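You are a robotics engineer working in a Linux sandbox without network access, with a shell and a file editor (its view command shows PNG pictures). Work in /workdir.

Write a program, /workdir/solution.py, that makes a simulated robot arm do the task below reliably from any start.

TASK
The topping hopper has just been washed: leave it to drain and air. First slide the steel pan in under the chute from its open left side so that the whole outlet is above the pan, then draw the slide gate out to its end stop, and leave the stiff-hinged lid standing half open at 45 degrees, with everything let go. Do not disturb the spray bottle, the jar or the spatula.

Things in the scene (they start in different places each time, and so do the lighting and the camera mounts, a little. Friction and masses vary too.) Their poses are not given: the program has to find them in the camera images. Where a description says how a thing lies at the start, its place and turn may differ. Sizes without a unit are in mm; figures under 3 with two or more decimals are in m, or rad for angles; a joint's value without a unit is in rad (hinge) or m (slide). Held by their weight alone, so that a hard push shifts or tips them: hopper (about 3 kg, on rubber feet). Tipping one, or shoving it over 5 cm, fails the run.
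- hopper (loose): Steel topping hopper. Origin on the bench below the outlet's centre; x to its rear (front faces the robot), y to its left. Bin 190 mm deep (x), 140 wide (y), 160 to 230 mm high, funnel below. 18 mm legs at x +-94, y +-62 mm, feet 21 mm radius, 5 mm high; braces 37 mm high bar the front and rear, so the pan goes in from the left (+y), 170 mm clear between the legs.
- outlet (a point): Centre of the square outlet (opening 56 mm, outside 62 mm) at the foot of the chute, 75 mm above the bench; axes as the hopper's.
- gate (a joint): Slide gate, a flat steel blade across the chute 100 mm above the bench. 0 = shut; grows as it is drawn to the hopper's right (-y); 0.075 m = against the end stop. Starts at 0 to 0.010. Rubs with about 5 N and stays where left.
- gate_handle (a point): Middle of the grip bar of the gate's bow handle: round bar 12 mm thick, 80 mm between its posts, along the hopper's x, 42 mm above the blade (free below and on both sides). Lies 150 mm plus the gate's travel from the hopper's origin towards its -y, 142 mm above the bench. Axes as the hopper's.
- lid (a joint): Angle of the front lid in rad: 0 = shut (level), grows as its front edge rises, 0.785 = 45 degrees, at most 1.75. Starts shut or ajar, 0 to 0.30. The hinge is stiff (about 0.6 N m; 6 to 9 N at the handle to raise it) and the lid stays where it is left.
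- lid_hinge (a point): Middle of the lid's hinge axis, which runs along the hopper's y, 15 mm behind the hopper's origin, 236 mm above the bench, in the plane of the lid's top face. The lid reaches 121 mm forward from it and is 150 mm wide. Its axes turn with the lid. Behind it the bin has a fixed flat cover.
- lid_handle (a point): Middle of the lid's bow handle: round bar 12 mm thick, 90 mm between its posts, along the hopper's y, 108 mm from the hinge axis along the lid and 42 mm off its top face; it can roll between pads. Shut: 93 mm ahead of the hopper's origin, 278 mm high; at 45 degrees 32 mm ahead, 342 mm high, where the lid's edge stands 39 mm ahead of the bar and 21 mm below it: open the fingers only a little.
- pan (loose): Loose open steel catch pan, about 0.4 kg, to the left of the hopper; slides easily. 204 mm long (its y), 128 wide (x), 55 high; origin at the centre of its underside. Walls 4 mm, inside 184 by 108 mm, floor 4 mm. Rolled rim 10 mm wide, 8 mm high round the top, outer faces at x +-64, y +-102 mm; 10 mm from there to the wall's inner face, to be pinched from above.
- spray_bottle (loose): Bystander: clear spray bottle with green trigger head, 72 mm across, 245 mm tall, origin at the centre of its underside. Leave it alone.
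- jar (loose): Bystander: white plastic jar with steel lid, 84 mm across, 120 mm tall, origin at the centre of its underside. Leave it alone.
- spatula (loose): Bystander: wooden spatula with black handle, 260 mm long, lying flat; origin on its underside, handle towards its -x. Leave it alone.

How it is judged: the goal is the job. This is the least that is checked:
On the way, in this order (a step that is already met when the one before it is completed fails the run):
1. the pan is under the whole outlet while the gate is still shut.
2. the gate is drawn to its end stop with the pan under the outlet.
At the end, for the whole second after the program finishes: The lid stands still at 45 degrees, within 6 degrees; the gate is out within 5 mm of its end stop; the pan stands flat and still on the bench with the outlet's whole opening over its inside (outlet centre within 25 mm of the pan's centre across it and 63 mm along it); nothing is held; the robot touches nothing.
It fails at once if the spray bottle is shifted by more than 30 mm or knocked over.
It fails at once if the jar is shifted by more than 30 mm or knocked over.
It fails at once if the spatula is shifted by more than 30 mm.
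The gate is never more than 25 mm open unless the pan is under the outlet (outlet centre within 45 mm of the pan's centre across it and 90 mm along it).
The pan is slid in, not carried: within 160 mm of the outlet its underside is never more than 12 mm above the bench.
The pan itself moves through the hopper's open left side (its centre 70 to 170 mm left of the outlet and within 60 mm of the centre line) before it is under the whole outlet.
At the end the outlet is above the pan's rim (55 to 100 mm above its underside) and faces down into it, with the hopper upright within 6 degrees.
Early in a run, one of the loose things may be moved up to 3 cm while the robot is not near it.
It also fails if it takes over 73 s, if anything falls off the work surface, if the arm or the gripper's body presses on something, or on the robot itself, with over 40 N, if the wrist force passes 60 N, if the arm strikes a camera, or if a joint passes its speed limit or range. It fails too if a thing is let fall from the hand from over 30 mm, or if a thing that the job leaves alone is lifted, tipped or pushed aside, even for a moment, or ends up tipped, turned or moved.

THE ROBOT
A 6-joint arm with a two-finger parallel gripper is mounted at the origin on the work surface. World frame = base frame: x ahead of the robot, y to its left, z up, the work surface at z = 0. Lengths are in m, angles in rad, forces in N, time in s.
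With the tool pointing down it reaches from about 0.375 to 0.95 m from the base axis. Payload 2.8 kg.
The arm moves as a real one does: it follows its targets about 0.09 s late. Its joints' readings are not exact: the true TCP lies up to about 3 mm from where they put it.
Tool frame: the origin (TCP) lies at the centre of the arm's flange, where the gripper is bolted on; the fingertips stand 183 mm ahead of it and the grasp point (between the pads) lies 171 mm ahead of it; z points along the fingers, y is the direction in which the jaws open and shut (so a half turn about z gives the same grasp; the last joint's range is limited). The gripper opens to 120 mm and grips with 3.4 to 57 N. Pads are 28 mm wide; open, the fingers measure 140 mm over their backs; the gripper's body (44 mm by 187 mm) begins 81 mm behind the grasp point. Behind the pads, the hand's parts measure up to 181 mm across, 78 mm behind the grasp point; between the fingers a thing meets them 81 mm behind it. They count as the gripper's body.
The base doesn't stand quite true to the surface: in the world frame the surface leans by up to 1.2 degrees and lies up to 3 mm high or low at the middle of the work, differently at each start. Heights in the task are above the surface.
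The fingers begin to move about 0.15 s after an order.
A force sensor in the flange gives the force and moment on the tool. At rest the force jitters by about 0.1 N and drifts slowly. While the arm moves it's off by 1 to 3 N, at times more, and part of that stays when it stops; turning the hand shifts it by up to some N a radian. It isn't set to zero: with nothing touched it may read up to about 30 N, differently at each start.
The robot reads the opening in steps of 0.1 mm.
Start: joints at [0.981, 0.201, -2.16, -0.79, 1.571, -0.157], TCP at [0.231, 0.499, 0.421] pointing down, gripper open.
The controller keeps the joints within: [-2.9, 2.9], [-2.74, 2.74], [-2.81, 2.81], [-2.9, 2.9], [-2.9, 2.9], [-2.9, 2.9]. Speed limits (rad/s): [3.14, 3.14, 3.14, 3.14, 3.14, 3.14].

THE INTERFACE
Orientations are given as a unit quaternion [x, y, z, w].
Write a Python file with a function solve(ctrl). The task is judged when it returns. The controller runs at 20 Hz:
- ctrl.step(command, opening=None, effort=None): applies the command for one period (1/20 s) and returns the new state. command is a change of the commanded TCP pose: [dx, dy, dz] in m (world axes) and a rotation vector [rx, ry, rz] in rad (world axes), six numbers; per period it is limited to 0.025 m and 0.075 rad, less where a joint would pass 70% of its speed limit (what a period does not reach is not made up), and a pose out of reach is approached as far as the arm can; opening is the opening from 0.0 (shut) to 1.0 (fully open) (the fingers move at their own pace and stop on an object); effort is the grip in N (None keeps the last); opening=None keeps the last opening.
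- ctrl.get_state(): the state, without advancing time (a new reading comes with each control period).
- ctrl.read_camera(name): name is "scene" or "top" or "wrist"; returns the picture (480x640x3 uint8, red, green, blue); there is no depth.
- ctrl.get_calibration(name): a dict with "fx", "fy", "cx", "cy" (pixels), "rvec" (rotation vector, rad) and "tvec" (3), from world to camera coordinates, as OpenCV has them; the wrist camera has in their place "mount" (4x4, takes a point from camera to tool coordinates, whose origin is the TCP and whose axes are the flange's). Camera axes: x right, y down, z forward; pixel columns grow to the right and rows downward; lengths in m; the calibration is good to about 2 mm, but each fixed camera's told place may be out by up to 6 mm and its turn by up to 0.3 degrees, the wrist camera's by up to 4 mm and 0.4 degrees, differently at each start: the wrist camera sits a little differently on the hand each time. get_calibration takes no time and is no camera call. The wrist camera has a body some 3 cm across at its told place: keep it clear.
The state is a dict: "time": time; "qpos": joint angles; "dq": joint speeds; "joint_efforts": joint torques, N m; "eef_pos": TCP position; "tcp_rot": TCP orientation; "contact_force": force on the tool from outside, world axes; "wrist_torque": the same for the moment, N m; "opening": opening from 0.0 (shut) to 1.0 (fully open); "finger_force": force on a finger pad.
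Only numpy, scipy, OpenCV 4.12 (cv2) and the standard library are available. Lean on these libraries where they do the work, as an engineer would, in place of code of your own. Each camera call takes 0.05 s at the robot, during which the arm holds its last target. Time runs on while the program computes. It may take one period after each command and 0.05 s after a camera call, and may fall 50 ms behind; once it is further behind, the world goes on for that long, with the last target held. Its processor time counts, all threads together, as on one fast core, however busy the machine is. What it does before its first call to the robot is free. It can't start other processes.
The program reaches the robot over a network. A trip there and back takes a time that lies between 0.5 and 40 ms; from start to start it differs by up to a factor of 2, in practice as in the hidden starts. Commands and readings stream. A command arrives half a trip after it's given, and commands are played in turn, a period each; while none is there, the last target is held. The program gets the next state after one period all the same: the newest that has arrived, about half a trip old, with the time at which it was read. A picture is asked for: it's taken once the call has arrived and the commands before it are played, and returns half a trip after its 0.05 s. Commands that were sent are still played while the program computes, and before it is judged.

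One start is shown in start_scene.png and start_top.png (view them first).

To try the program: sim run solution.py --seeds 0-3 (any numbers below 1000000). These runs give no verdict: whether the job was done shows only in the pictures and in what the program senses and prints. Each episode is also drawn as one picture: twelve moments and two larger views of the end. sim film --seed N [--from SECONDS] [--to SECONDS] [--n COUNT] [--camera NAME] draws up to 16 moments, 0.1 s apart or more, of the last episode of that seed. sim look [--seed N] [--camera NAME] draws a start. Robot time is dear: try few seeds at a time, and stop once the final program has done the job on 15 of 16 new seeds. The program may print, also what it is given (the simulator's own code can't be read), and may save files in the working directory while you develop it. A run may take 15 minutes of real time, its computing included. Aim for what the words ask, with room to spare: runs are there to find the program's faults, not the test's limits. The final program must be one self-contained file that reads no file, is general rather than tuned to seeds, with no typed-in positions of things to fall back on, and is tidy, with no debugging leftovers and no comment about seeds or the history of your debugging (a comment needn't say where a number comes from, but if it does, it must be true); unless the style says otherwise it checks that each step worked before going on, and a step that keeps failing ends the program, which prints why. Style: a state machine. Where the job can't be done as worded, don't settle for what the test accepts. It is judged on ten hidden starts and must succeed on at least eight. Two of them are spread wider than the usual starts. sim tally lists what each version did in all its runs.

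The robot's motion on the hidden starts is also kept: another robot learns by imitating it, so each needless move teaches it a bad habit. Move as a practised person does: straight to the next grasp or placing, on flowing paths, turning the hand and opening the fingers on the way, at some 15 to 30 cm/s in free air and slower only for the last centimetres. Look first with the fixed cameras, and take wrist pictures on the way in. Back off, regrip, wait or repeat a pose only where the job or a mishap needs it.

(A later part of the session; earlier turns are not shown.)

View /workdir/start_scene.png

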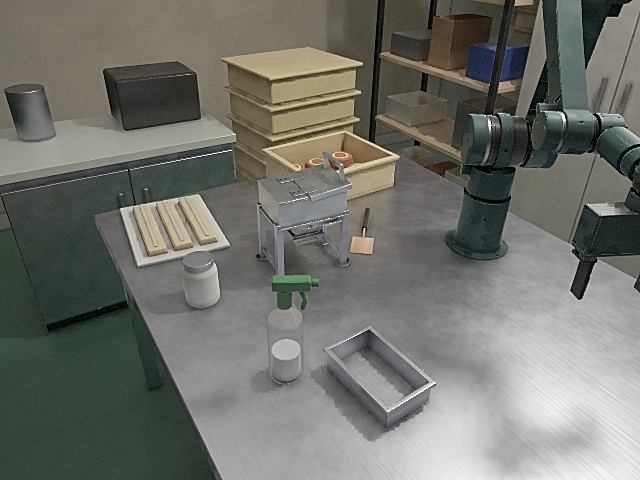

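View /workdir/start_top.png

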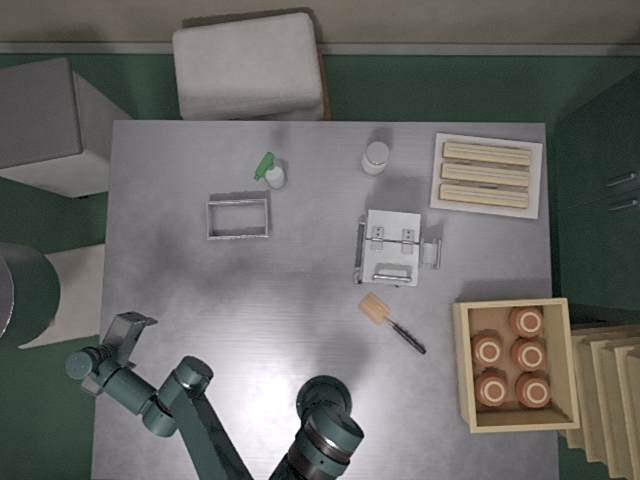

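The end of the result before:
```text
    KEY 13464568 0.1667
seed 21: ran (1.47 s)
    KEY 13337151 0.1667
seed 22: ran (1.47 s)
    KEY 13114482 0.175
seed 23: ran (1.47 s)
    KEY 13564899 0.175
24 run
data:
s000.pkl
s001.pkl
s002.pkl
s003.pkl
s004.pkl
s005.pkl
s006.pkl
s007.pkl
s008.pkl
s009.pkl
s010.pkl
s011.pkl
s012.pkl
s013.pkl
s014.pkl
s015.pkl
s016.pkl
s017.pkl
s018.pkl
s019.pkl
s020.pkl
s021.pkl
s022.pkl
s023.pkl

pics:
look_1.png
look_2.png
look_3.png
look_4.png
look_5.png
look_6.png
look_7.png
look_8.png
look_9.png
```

```bash
cd /workdir; cat > v1.py <<'E'
import pickle,cv2,numpy as np
from scipy.spatial.transform import Rotation as R
def proj(c,P):
    p=R.from_rotvec(c['rvec']).apply(P)+c['tvec']; return np.array([c['fx']*p[0]/p[2]+c['cx'],c['fy']*p[1]/p[2]+c['cy']])
for cam in('scene','top'):
  t=[]
  for s in range(6):
    d=pickle.load(open(f'data/s{s:03d}.pkl','rb'))
    c=d[cam+'_cal']; 
    if s<2: print(cam,-R.from_rotvec(c['rvec']).inv().apply(c['tvec']))
    u,v=proj(c,[0.58,0.05 if cam=='top' else 0,0.1]).astype(int)
    cr=d[cam][v-100:v+100,u-(150 if cam=='top' else 110):u+(150 if cam=='top' else 110),::-1]
    t.append(cv2.resize(cr,None,fx=3,fy=3,interpolation=cv2.INTER_CUBIC))
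  cv2.imwrite(cam+'.png',np.vstack([np.hstack(t[:3]),np.hstack(t[3:])]) if cam=='scene' else np.vstack([np.hstack(t[i:i+2]) for i in(0,2,4)]))
E
python3 v1.py
```

View /workdir/scene.png

View /workdir/top.png

```text
scene [1.0838959  0.86698326 0.83490518]
scene [1.09928741 0.85566276 0.77401471]
top [ 0.42049171 -0.02756066  1.36611289]
top [ 4.25469148e-01 -2.60586285e-04  1.38654017e+00]
```

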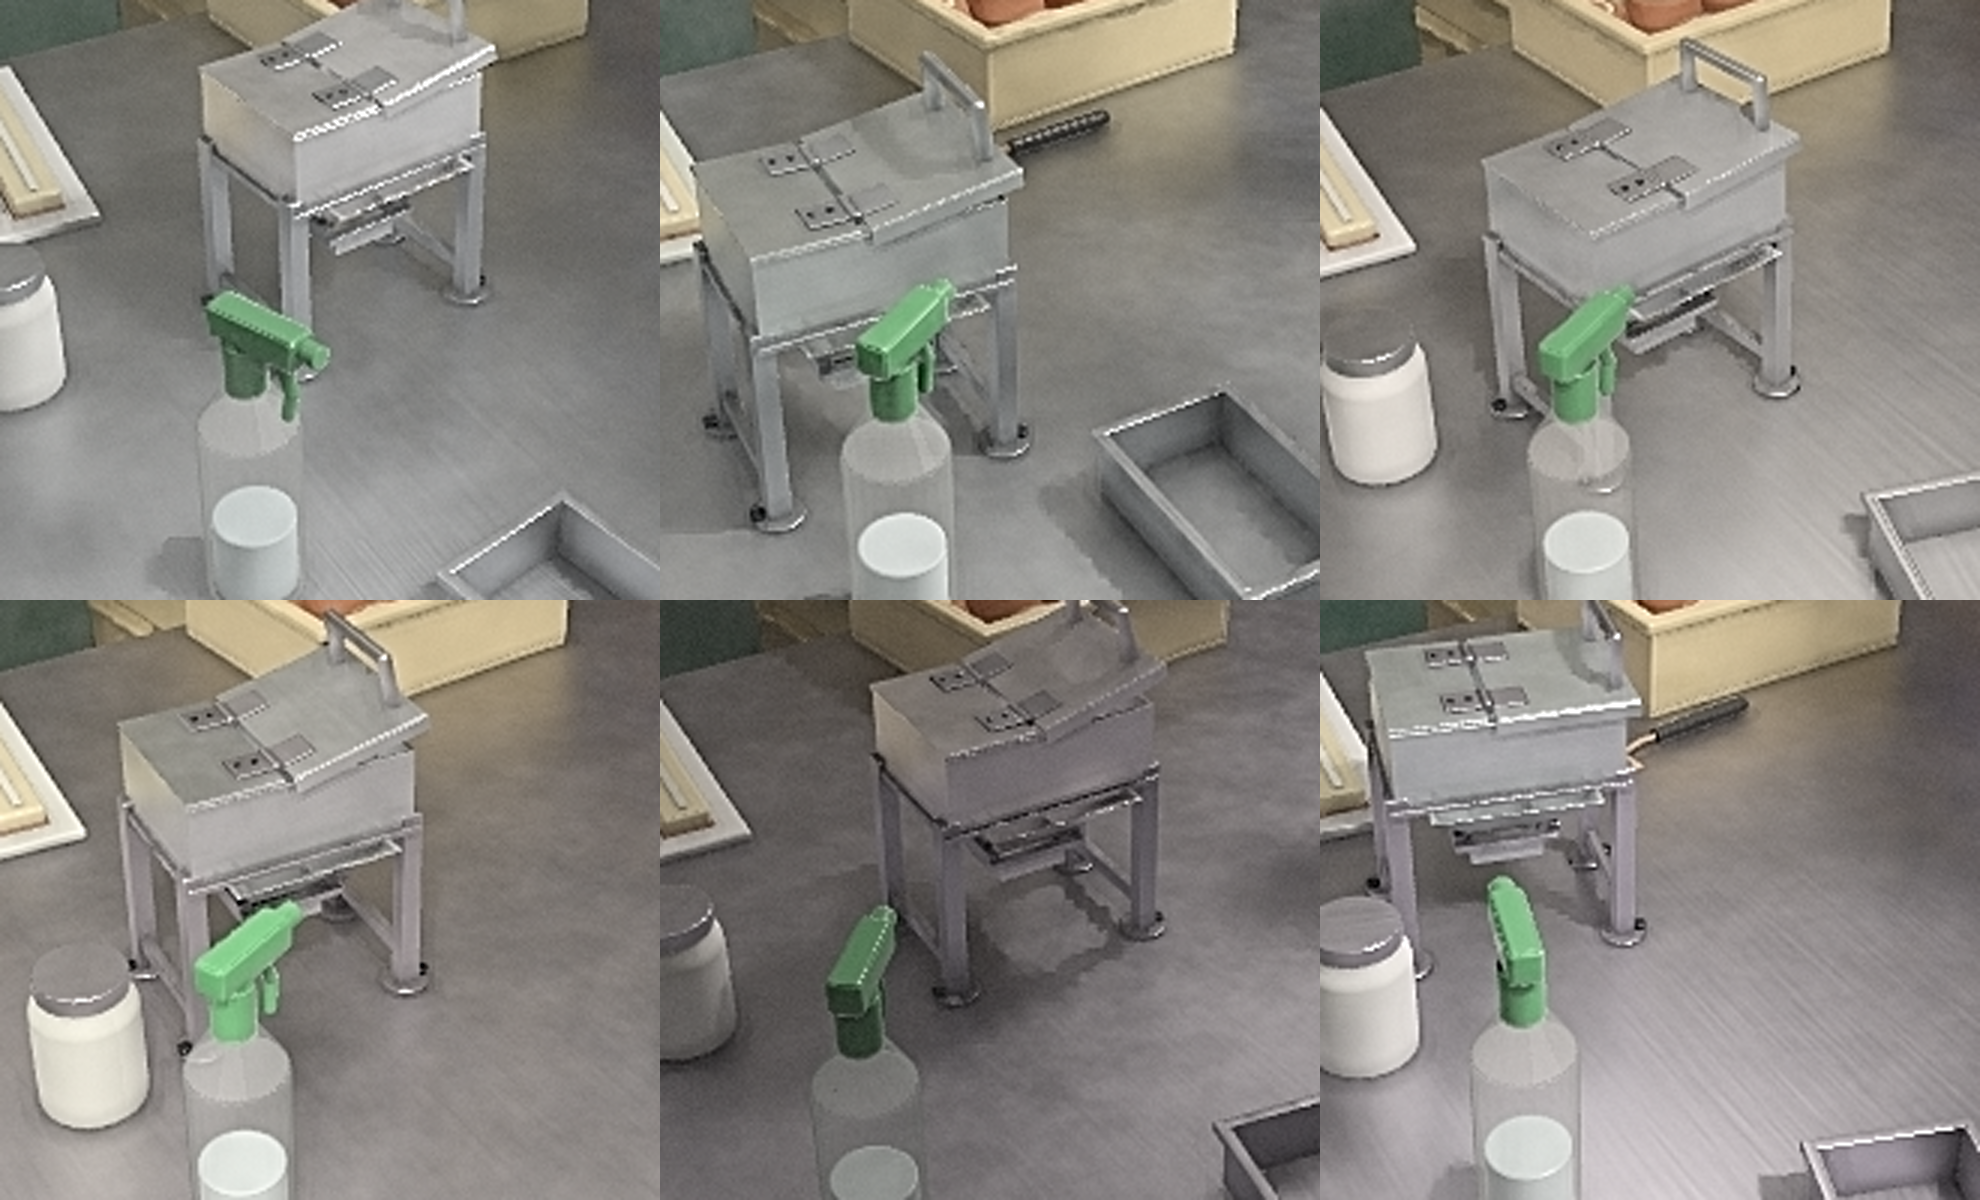

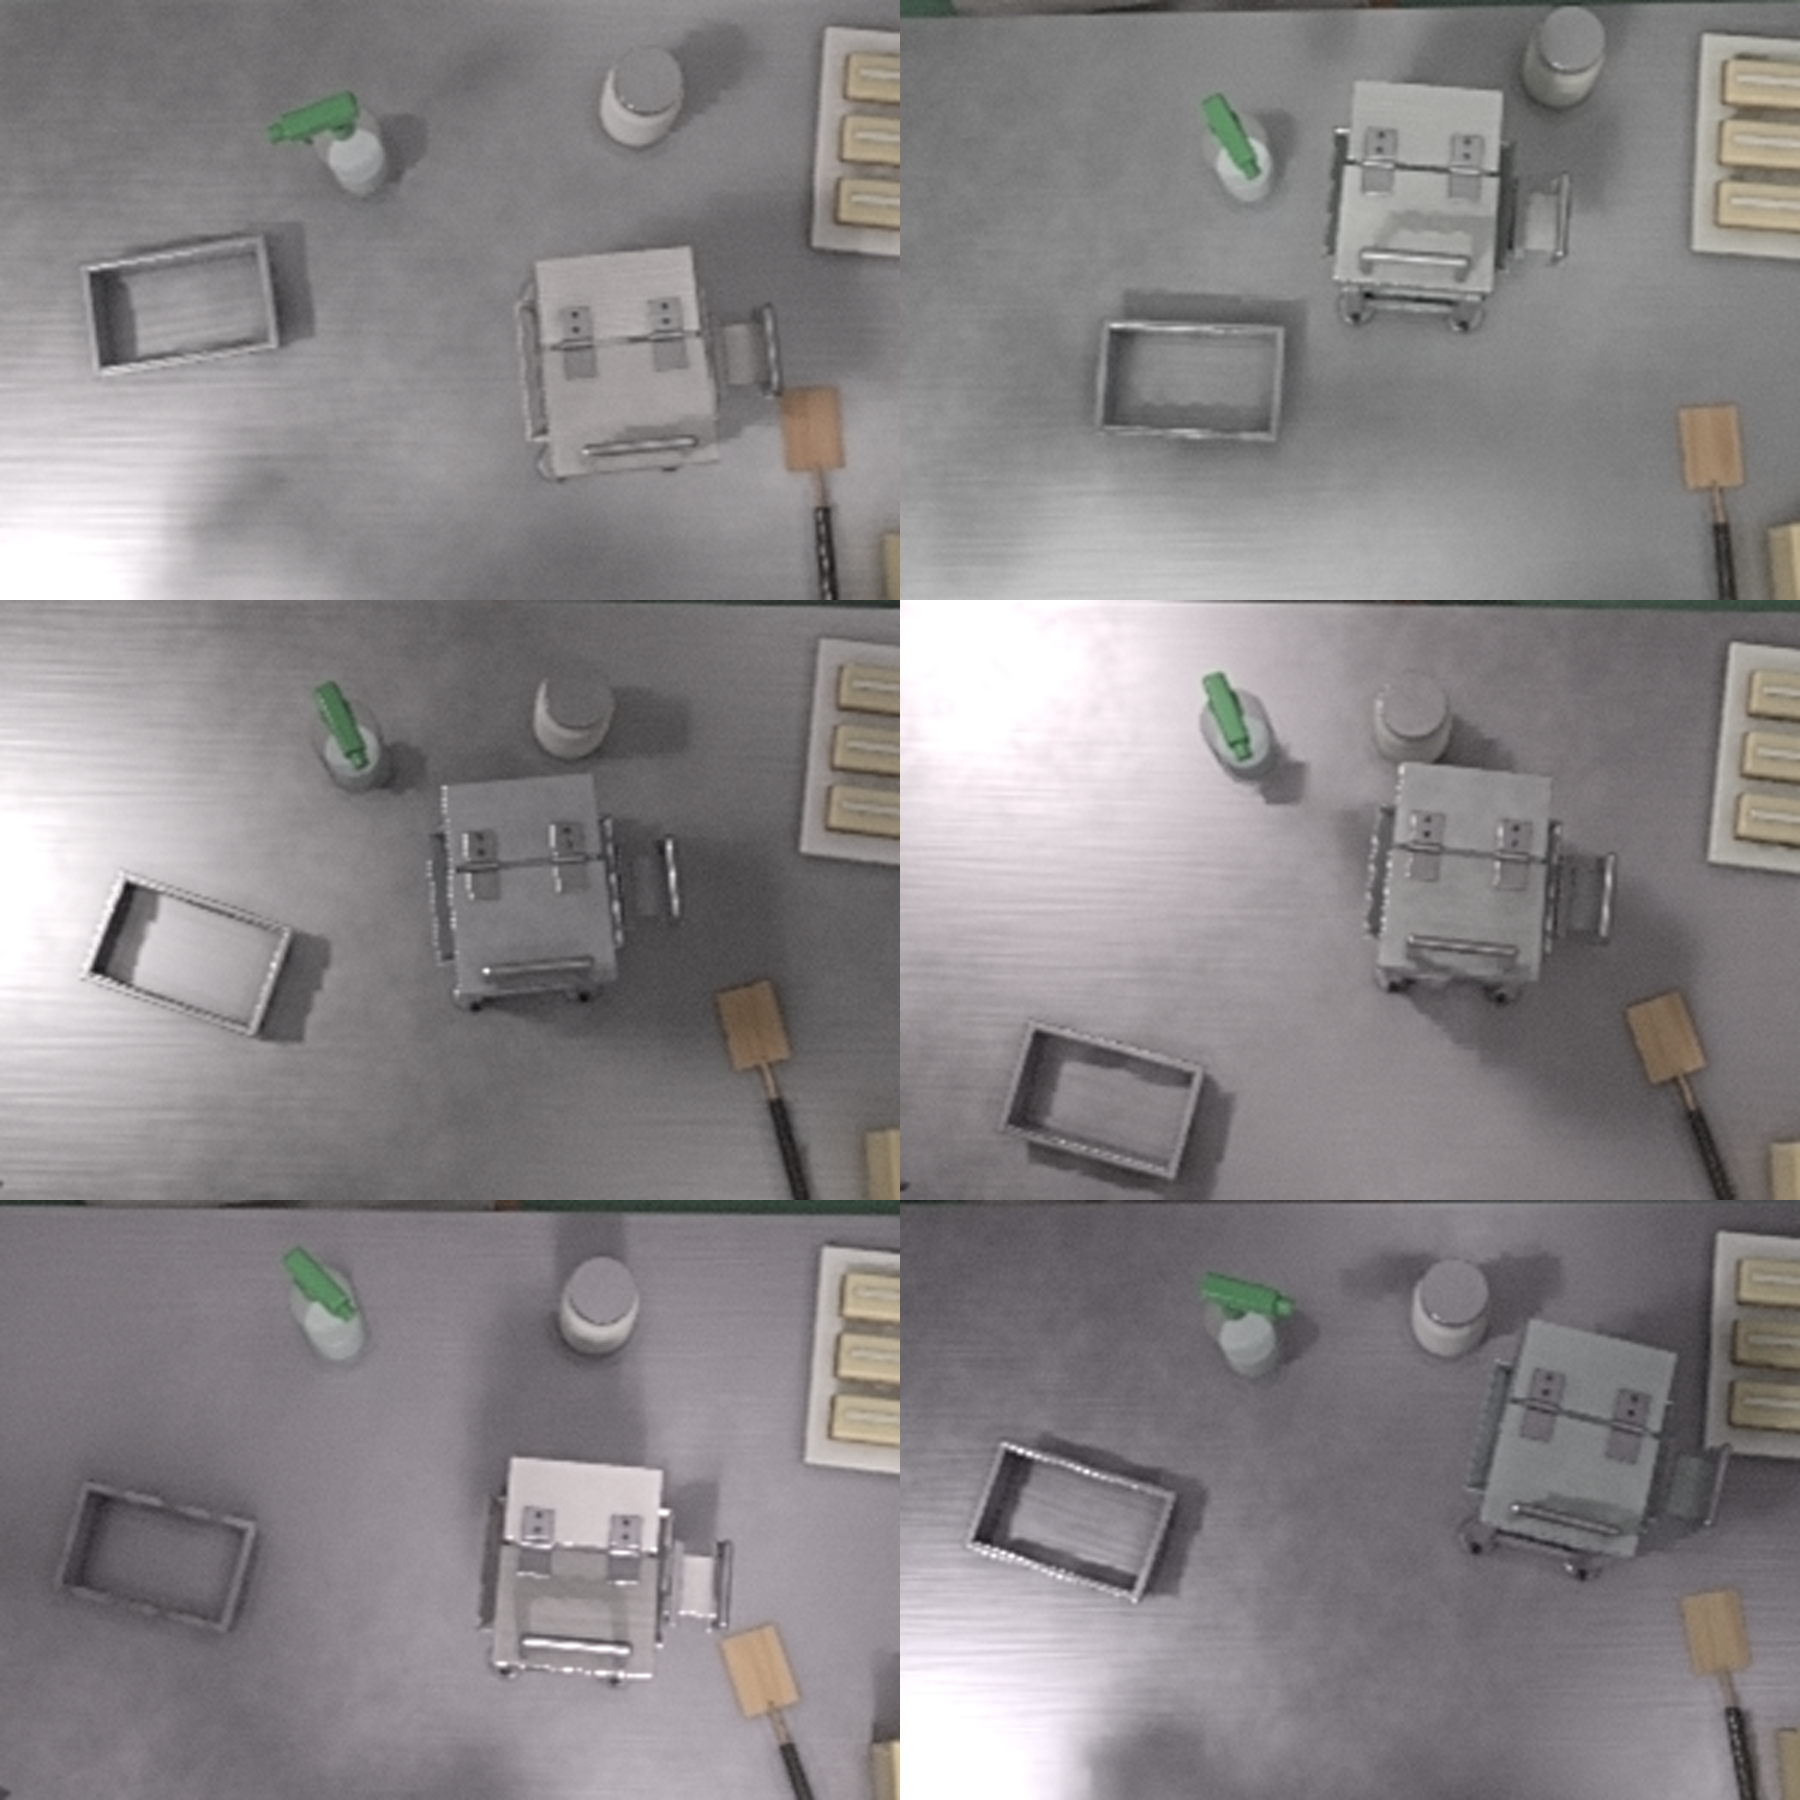

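```bash
cd /workdir; cat > ex.py <<'E'
import pickle, numpy as np
from scipy.spatial.transform import Rotation as R, Slerp
def back(c,u,v,z):
    Ri=R.from_rotvec(c['rvec']).inv(); o=-Ri.apply(c['tvec']); d=Ri.apply([(u-c['cx'])/c['fx'],(v-c['cy'])/c['fy'],1]); return o+d*(z-o[2])/d[2]
def proj(c,P):
    p=R.from_rotvec(c['rvec']).apply(P)+c['tvec']; return np.array([c['fx']*p[0]/p[2]+c['cx'],c['fy']*p[1]/p[2]+c['cy']])
def ori(yaw,rx=0,ry=0):
    return R.from_euler('y',ry,degrees=True)*R.from_euler('x',rx,degrees=True)*R.from_euler('z',yaw,degrees=True)*R.from_euler('x',np.pi)
def solve(ctrl):
    c=ctrl.get_calibration('top'); u,v=proj(c,[.58,.05,.1]).astype(int)
    H=back(c,u-150+622/3,v-100+340/3,.236); H[2]=0; H[0]-=.015
    P=back(c,u-150+180/3,v-100+305/3,.055); P[2]=0
    print(H,P)
    log=[];pics=[]
    s=ctrl.get_state(); cur=[s['eef_pos'].copy(),R.from_quat(s['tcp_rot'])]
    def snap(names=('wrist',)):
        for n in names:
            a=ctrl.get_state(); im=ctrl.read_camera(n); pics.append(dict(name=n,im=im,before=a,after=ctrl.get_state(),cal=ctrl.get_calibration(n)))
    def go(g,r,T,op=None,mid=False):
        p=np.array(g)-r.apply([0,0,.171]); p0,r0=cur; n=int(T*20); sl=Slerp([0,1],R.concatenate([r0,r]))
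        for i in range(1,n+9):
            t=min(1,i/n); t=t*t*(3-2*t); q=p0+(p-p0)*t; rr=sl(t)
            s=ctrl.step(np.r_[q-cur[0],(rr*cur[1].inv()).as_rotvec()],op); cur[:]=q,rr; log.append((s,q,rr.as_quat()))
            if mid and i in(n//2,int(n*.8)): snap()
        print(np.round(s['eef_pos']-p,4),np.round(s['qpos'],2),np.round(s['contact_force'],1))
        snap()
    snap(('top','scene','wrist'))
    go(P+[-.06,.12,.18],ori(90,-30),2,.35,True)
    go(H+[-.06,.24,.12],ori(90,-35),2,mid=True); snap(('top','scene'))
    go(H+[-.04,.18,.10],ori(90,-55),1.5); snap(('top','scene'))
    go(H+[-.04,.14,.36],ori(60,-20),2,0.0)
    go(H+[-.05,0,.40],ori(0,0),2,1.0,mid=True)
    go(H+[0,-.2,.30],ori(0,30),2,.35,mid=True); snap(('top','scene'))
    go(H+[0,-.21,.21],ori(0,35),1.2); snap(('top','scene'))
    go(H+[-.05,-.15,.38],ori(-45,15),2)
    go(H+[-.1,0,.38],ori(-90,0,-10),2); snap(('top','scene'))
    pickle.dump((log,pics,H,P),open('/workdir/data/ex0.pkl','wb'))
E
sim run ex.py --seeds 0; python3 -c "
import pickle,cv2,numpy as np
log,pics,H,P=pickle.load(open('data/ex0.pkl','rb'))
w=[p for p in pics if p['name']=='wrist']
for p in w: print(p['before']['time'],p['after']['time'])
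im=[p['im'][...,::-1] for p in w][1:]
im+=[im[0]*0]*(18-len(im))
for k in (0,1): cv2.imwrite(f'm{k}.png',np.vstack([np.hstack(im[k*9+i*3:k*9+i*3+3]) for i in range(3)]))"
```

View /workdir/m0.png

View /workdir/m1.png

```text
seed 0: ran (23.38 s)
  peaks (forces smoothed over 0.04 s; joint_speed as a share of its limit): {'wrist_N': 3.44, 'joint_speed': 0.25}
  printed:
    [ 0.51125917 -0.1164802   0.        ] [0.58544897 0.34986735 0.        ]
    [0.001  0.0021 0.0038] [ 0.73  0.73 -1.38 -0.19  1.2  -0.77] [  4.3  12.9 -26.8]
    [0.0017 0.0021 0.0048] [ 0.35  0.47 -2.32 -0.99  1.01 -1.16] [  4.   12.3 -26.4]
    [0.0013 0.0019 0.004 ] [ 0.33  0.62 -2.24 -0.87  0.69 -1.04] [  4.   11.3 -28.4]
    [0.0011 0.0019 0.0034] [ 0.04 -0.13 -2.17 -0.46  1.23 -1.01] [  7.6  12.9 -25. ]
    [0.0012 0.002  0.0041] [-0.43 -0.2  -2.08 -0.31  1.57 -0.42] [ 12.3  10.  -22.8]
    [0.0013 0.0019 0.0037] [-0.83  0.34 -1.64 -0.02  1.92 -0.89] [ 11.9   9.6 -22. ]
    [0.0014 0.0018 0.0041] [-0.85  0.49 -1.68 -0.12  1.97 -0.95] [ 12.7   9.6 -22.4]
    [0.001  0.002  0.0034] [-0.76  0.02 -1.86 -0.13  1.76  0.01] [ 11.    4.5 -25. ]
    [0.0009 0.0022 0.005 ] [-0.52 -0.39 -2.35 -0.54  1.65  1.06] [  8.1   1.4 -23.1]
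seed 0 drawn, picture: /workdir/pics/film_27_0.png
1 run
0.1167 0.1667
1.1667 1.225
1.825 1.8917
2.6917 2.7583
3.7583 3.8167
4.4167 4.475
5.275 5.3333
7.3417 7.4
9.9167 9.9833
10.9833 11.0417
11.6417 11.7
12.5 12.5667
13.5667 13.6333
14.2333 14.2917
15.0917 15.15
16.8667 16.925
19.4417 19.5083
21.9083 21.975
```

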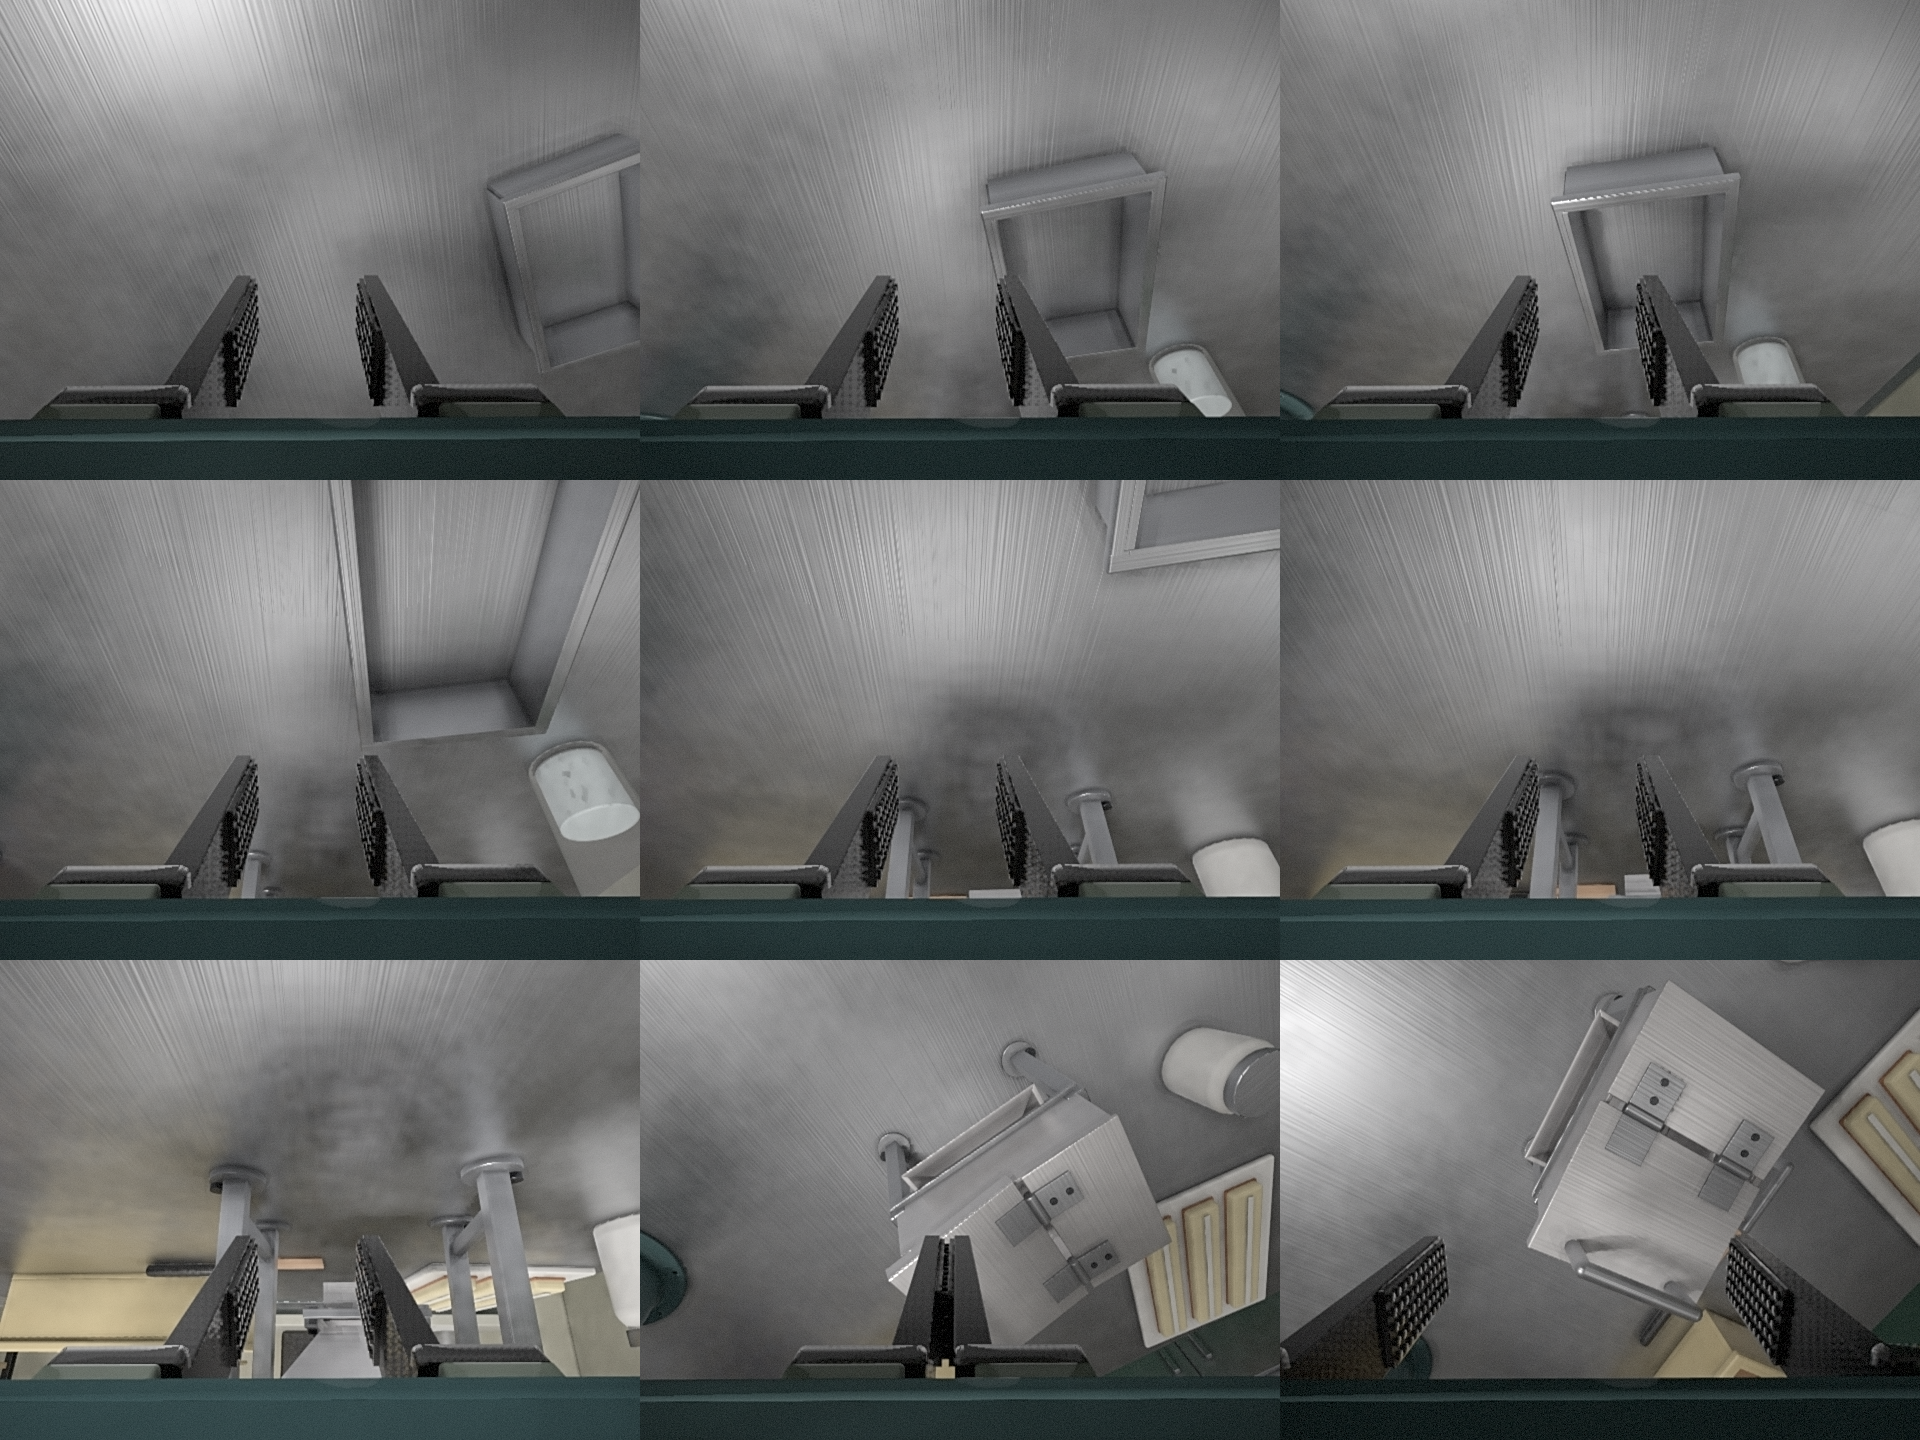

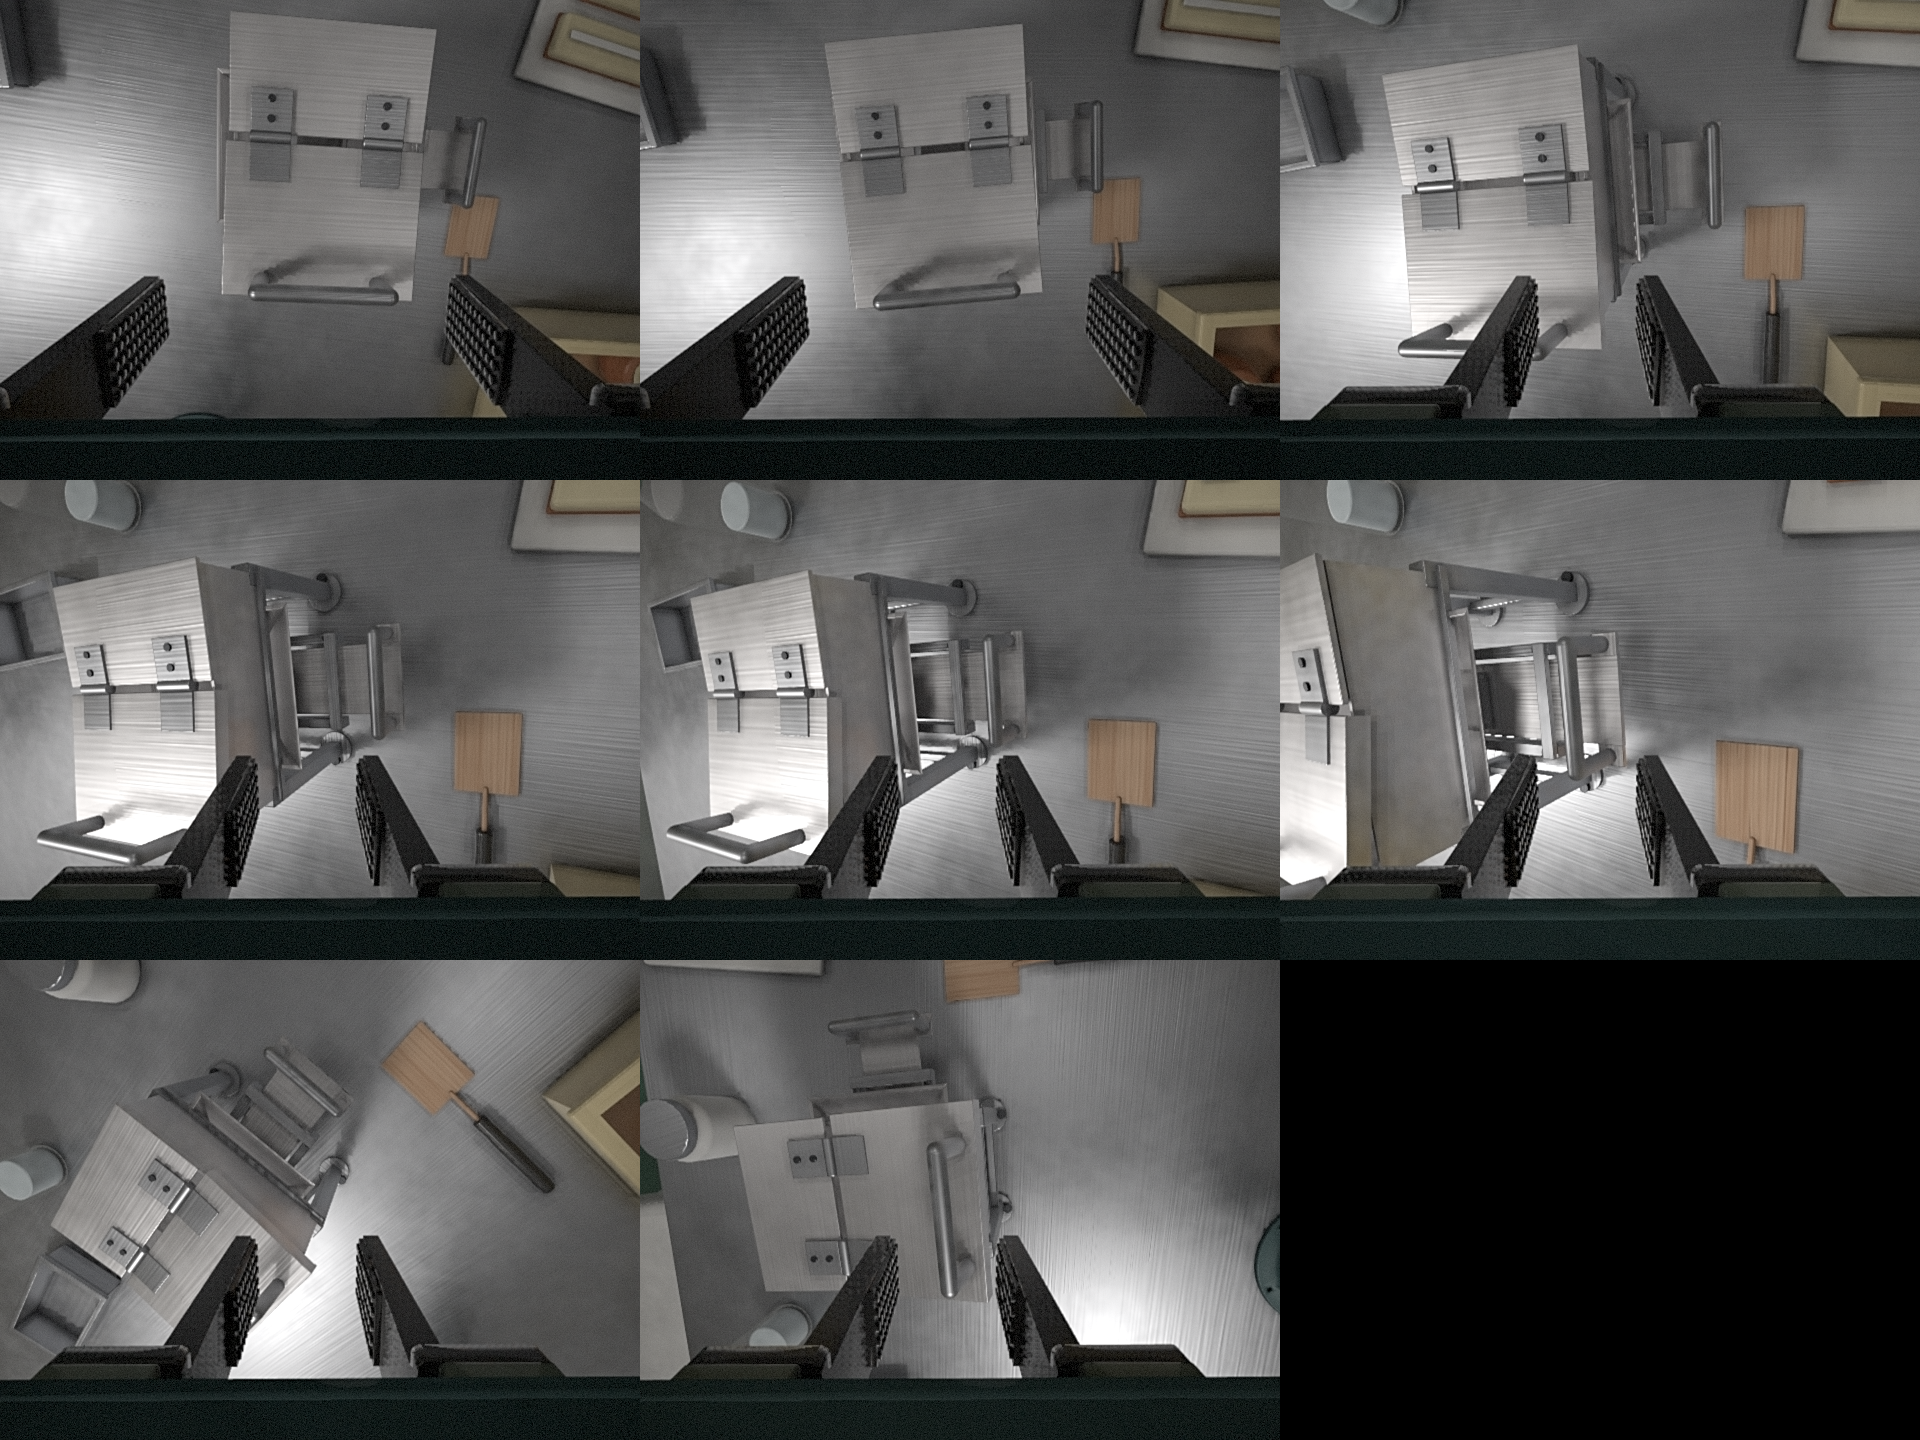

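```bash
cd /workdir; cat > an.py <<'E'
import pickle,numpy as np
from scipy.spatial.transform import Rotation as R
from scipy.optimize import least_squares
np.set_printoptions(precision=4,suppress=True,linewidth=170)
log,pics,H,P=pickle.load(open('data/ex0.pkl','rb'))
for p in pics[:3]: print(p['before']['time'],p['before']['eef_pos'],p['after']['eef_pos'],p['after']['tcp_rot'])
for s,q,r in log[:50:2]: print(round(s['time'],3),q,s['eef_pos']-q,np.degrees((R.from_quat(s['tcp_rot'])*R.from_quat(r).inv()).as_rotvec()),s['contact_force'],s['opening'])
for s,q,r in log[::12]: print(round(s['time'],2),s['contact_force'],R.from_quat(s['tcp_rot']).inv().apply(s['contact_force']),s['wrist_torque'])
Q=np.array([s['qpos'] for s,_,_ in log]);X=np.array([s['eef_pos'] for s,_,_ in log]);RR=R.from_quat([s['tcp_rot'] for s,_,_ in log])
import itertools
def fk(Q,sg):
    Rs=[];r=R.identity(len(Q))
    for i,a in enumerate('zyyyzy'):
        r=r*R.from_euler(a,sg[i]*Q[:,i]);Rs.append(r)
    return Rs
for sg in itertools.product([1,-1],repeat=6):
    Rs=fk(Q,sg);d=Rs[-1].inv()*RR
    if (d*d[0].inv()).magnitude().max()<.02:
        print(sg,d[0].as_matrix())
        A=np.stack([np.tile([0,0,1.],(len(Q),1)),Rs[0].apply([0,1,0]),Rs[1].apply([0,0,1]),Rs[2].apply([0,0,1]),Rs[3].apply([0,0,1]),Rs[4].apply([0,1,0])],-1).reshape(-1,6)
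        x=np.linalg.lstsq(A,X.ravel(),rcond=None)[0];print(x,np.abs(A@x-X.ravel()).max())
E
python3 an.py
```

View /workdir/pics/film_27_0.png

```text
0.0 [0.2294 0.4973 0.4172] [0.2294 0.4974 0.4173] [ 0.8424  0.5388 -0.0051  0.0022]
0.0583 [0.2294 0.4974 0.4173] [0.2294 0.4974 0.4173] [ 0.8424  0.5388 -0.0051  0.0022]
0.1167 [0.2294 0.4974 0.4173] [0.2293 0.4974 0.4172] [ 0.8424  0.5388 -0.0052  0.0023]
0.217 [0.2299 0.4975 0.417 ] [-0.0005 -0.0001  0.0003] [ 0.0681 -0.0209 -0.0443] [  7.1283  13.8891 -23.1127] 0.9997335109926715
0.317 [0.2341 0.4983 0.4157] [-0.0048 -0.0009  0.0015] [ 0.4686 -0.101  -0.3289] [  6.8941  13.158  -23.1002] 0.9997335109926715
0.417 [0.2421 0.4998 0.4133] [-0.0095 -0.0012  0.0066] [ 1.3248 -0.4284 -0.4458] [  5.9538  13.2461 -23.2007] 0.8706695536309127
0.517 [0.2534 0.5021 0.4099] [-0.0116 -0.0008  0.0098] [ 1.8405 -0.6795 -0.7185] [  6.5687  14.2004 -23.5353] 0.6453197868087941
0.617 [0.2676 0.5048 0.4057] [-0.0135 -0.0012  0.0092] [ 1.9563 -0.6452 -1.0003] [  6.0604  14.2015 -23.651 ] 0.41997001998667555
0.717 [0.2842 0.5081 0.4007] [-0.0156 -0.0016  0.0095] [ 2.1703 -0.662  -1.2231] [  5.7979  14.1511 -24.1957] 0.35851099267155234
0.817 [0.3029 0.5118 0.3951] [-0.0175 -0.0019  0.01  ] [ 2.3649 -0.6865 -1.3932] [  5.0048  14.2872 -22.8945] 0.35134077281812126
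0.917 [0.323  0.5157 0.389 ] [-0.019  -0.0022  0.0104] [ 2.5163 -0.6958 -1.5245] [  5.9685  13.5022 -24.9868] 0.35031645569620257
1.017 [0.3443 0.5199 0.3826] [-0.02   -0.0024  0.0106] [ 2.6266 -0.691  -1.6188] [  6.5965  14.1379 -24.3536] 0.35031645569620257
1.117 [0.3663 0.5242 0.376 ] [-0.0207 -0.0025  0.0106] [ 2.6948 -0.6744 -1.6804] [  4.8904  14.771  -24.8023] 0.35031645569620257
1.275 [0.3885 0.5285 0.3693] [-0.0107 -0.0012  0.0073] [ 1.9439 -0.5292 -1.2855] [  8.4763  14.2517 -24.346 ] 0.35031645569620257
1.375 [0.4105 0.5328 0.3627] [-0.0216 -0.0018  0.0102] [ 2.6736 -0.4934 -1.4958] [  3.2351  15.9158 -25.8976] 0.35031645569620257
1.475 [0.4318 0.537  0.3563] [-0.0204 -0.0022  0.0102] [ 2.656  -0.5708 -1.6062] [  4.7844  14.1426 -25.1276] 0.35031645569620257
1.575 [0.452  0.541  0.3502] [-0.0192 -0.0021  0.0093] [ 2.5391 -0.4929 -1.5536] [  4.6103  14.0062 -25.2606] 0.35031645569620257
1.675 [0.4706 0.5446 0.3446] [-0.0177 -0.0018  0.0085] [ 2.3952 -0.4116 -1.4458] [  4.22    13.3185 -25.6147] 0.35031645569620257
1.775 [0.4872 0.5479 0.3396] [-0.0157 -0.0014  0.0076] [ 2.2066 -0.3364 -1.3034] [  4.5185  14.331  -26.1023] 0.35031645569620257
1.942 [0.5014 0.5507 0.3353] [-0.006  -0.0003  0.0039] [ 1.3972 -0.1482 -0.776 ] [  7.1148  13.6888 -26.558 ] 0.35031645569620257
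2.042 [0.5127 0.5529 0.3319] [-0.0114  0.0004  0.0062] [ 1.6761 -0.133  -0.7298] [  3.8963  14.4488 -26.3016] 0.35031645569620257
2.142 [0.5207 0.5544 0.3295] [-0.0073  0.0003  0.0057] [ 1.427  -0.177  -0.6037] [  4.5902  13.7839 -26.5302] 0.35031645569620257
2.242 [0.5249 0.5553 0.3283] [-0.0038  0.0011  0.0038] [ 1.0303 -0.0275 -0.3091] [  4.029   12.9136 -26.2395] 0.35031645569620257
2.342 [0.5254 0.5554 0.3281] [0.0002 0.0017 0.0032] [ 0.7073 -0.0161 -0.044 ] [  4.8978  13.2991 -26.919 ] 0.35031645569620257
2.442 [0.5254 0.5554 0.3281] [0.0008 0.002  0.0035] [ 0.6442 -0.0262  0.0484] [  3.785   13.0672 -26.9946] 0.35031645569620257
2.542 [0.5254 0.5554 0.3281] [0.0009 0.002  0.0035] [ 0.6266 -0.0339  0.0632] [  3.7299  12.7305 -26.9396] 0.35031645569620257
2.642 [0.5254 0.5554 0.3281] [0.0009 0.002  0.0036] [ 0.6237 -0.039   0.0706] [  4.381   12.9436 -26.9328] 0.35031645569620257
2.808 [0.5253 0.5548 0.328 ] [0.0011 0.0027 0.0039] [ 0.6422 -0.062   0.0732] [  4.2166  12.8385 -26.8348] 0.35031645569620257
0.22 [  7.1283  13.8891 -23.1127] [15.8503  0.6863 22.9394] [ 0.3444 -0.4269 -0.1319]
0.82 [  5.0048  14.2872 -22.8945] [17.2324 -0.6104 21.3542] [ 0.5117 -0.3872 -0.1523]
1.48 [  4.7844  14.1426 -25.1276] [21.8088  1.7227 19.3832] [ 0.897  -0.4279 -0.1195]
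2.14 [  4.5902  13.7839 -26.5302] [24.7351  4.2297 16.888 ] [ 1.1519 -0.4408 -0.0461]
2.81 [  4.2166  12.8385 -26.8348] [24.3461  4.2036 17.097 ] [ 1.1949 -0.3756 -0.0543]
3.41 [  3.1843  13.3088 -26.2503] [24.7846  3.2837 15.8519] [ 1.2423 -0.3791 -0.0799]
4.07 [  3.8042  12.6814 -25.6948] [24.4925  3.873  14.8536] [ 1.2901 -0.3298 -0.0925]
4.72 [  3.7235  12.7156 -27.2622] [25.8095  3.7063 15.4567] [ 1.2971 -0.3301 -0.0781]
5.49 [  4.4791  12.4192 -26.3335] [25.1084  4.4466 14.7496] [ 1.2943 -0.368  -0.05  ]
6.09 [  4.6808  13.134  -28.1188] [28.2612  4.6633 12.831 ] [ 1.4739 -0.4012 -0.0477]
6.69 [  5.2769  12.0784 -28.0157] [29.4627  5.2716  7.9229] [ 1.6418 -0.3606 -0.0097]
7.29 [  3.8748  11.7913 -28.4804] [30.0166  3.8606  7.0199] [ 1.656  -0.3531 -0.0025]
8.07 [  4.1571  12.2975 -28.6448] [30.0587  2.167   8.9899] [ 1.6382 -0.3834 -0.0006]
8.67 [  5.4633  12.0254 -28.8205] [27.2382 -1.4351 16.1586] [ 1.3287 -0.4554 -0.0546]
9.27 [  7.8707  13.6555 -25.2444] [23.4466 -3.1399 18.0583] [ 0.9467 -0.4105 -0.0636]
9.87 [  7.4984  12.7412 -25.5537] [21.488  -3.8511 19.8744] [ 0.8452 -0.4115 -0.0592]
10.53 [  8.8008  13.2461 -24.8874] [21.3133 -5.128  19.7926] [ 0.7734 -0.4544 -0.0545]
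11.19 [  9.7884  12.9184 -25.3047] [17.1038 -9.9094 22.6338] [ 0.4689 -0.4827 -0.0722]
11.85 [ 11.8746   9.1982 -23.594 ] [12.6585 -8.8323 23.3248] [ 0.1504 -0.3654 -0.0867]
12.45 [ 11.6806   9.8902 -22.9095] [11.4135 -9.936  23.024 ] [ 0.1042 -0.3017 -0.0781]
13.12 [ 11.4292  10.4653 -22.5474] [11.2612 -8.8722 23.3024] [ 0.022  -0.3003 -0.1069]
13.78 [ 12.389   10.3764 -20.2229] [12.039  -4.3561 22.4991] [-0.275  -0.3069 -0.2011]
14.44 [ 13.2132  10.7878 -22.7218] [12.8924  0.9508 25.3008] [-0.5956 -0.2935 -0.27  ]
15.04 [ 11.9948   9.5735 -22.3703] [11.724   2.858  24.2969] [-0.7273 -0.2116 -0.2696]
15.82 [ 12.0753   9.3633 -21.9579] [11.8195  3.5026 23.7416] [-0.7866 -0.1976 -0.2837]
16.42 [ 11.8843   8.7696 -22.5088] [11.635   5.608  23.6213] [-0.8949 -0.1758 -0.2948]
17.19 [ 12.748    9.3406 -21.8511] [12.4824  4.8408 23.409 ] [-0.8487 -0.1875 -0.2984]
17.79 [ 12.616    7.6816 -22.719 ] [12.3717  2.3178 23.9977] [-0.7857 -0.1409 -0.261 ]
18.39 [ 12.6116   6.1181 -23.0941] [11.091  -3.8333 24.3335] [-0.5779 -0.0965 -0.1764]
18.99 [ 11.5507   3.9665 -24.6646] [ 9.7073 -6.075  25.0271] [-0.3975 -0.1155 -0.1214]
19.66 [ 11.275    5.1962 -24.5184] [ 8.6128 -7.1048 25.1122] [-0.403  -0.1418 -0.1103]
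20.26 [ 11.4151   2.8684 -23.8964] [ 7.0654 -7.1238 24.6759] [-0.2982 -0.0283 -0.0628]
20.86 [  9.3741   1.0974 -23.1634] [ 2.339  -5.5209 24.2831] [-0.0945  0.1769 -0.0036]
21.46 [  7.2637   2.2605 -23.7293] [-2.3639 -3.0585 24.6172] [0.1433 0.2815 0.0451]
(1, 1, -1, 1, 1, -1) [[-0. -1. -0.]
 [ 0.  0. -1.]
 [ 1. -0.  0.]]
[ 0.3299  0.0862  0.4193  0.369   0.2    -0.0574] 9.992007221626409e-16
```

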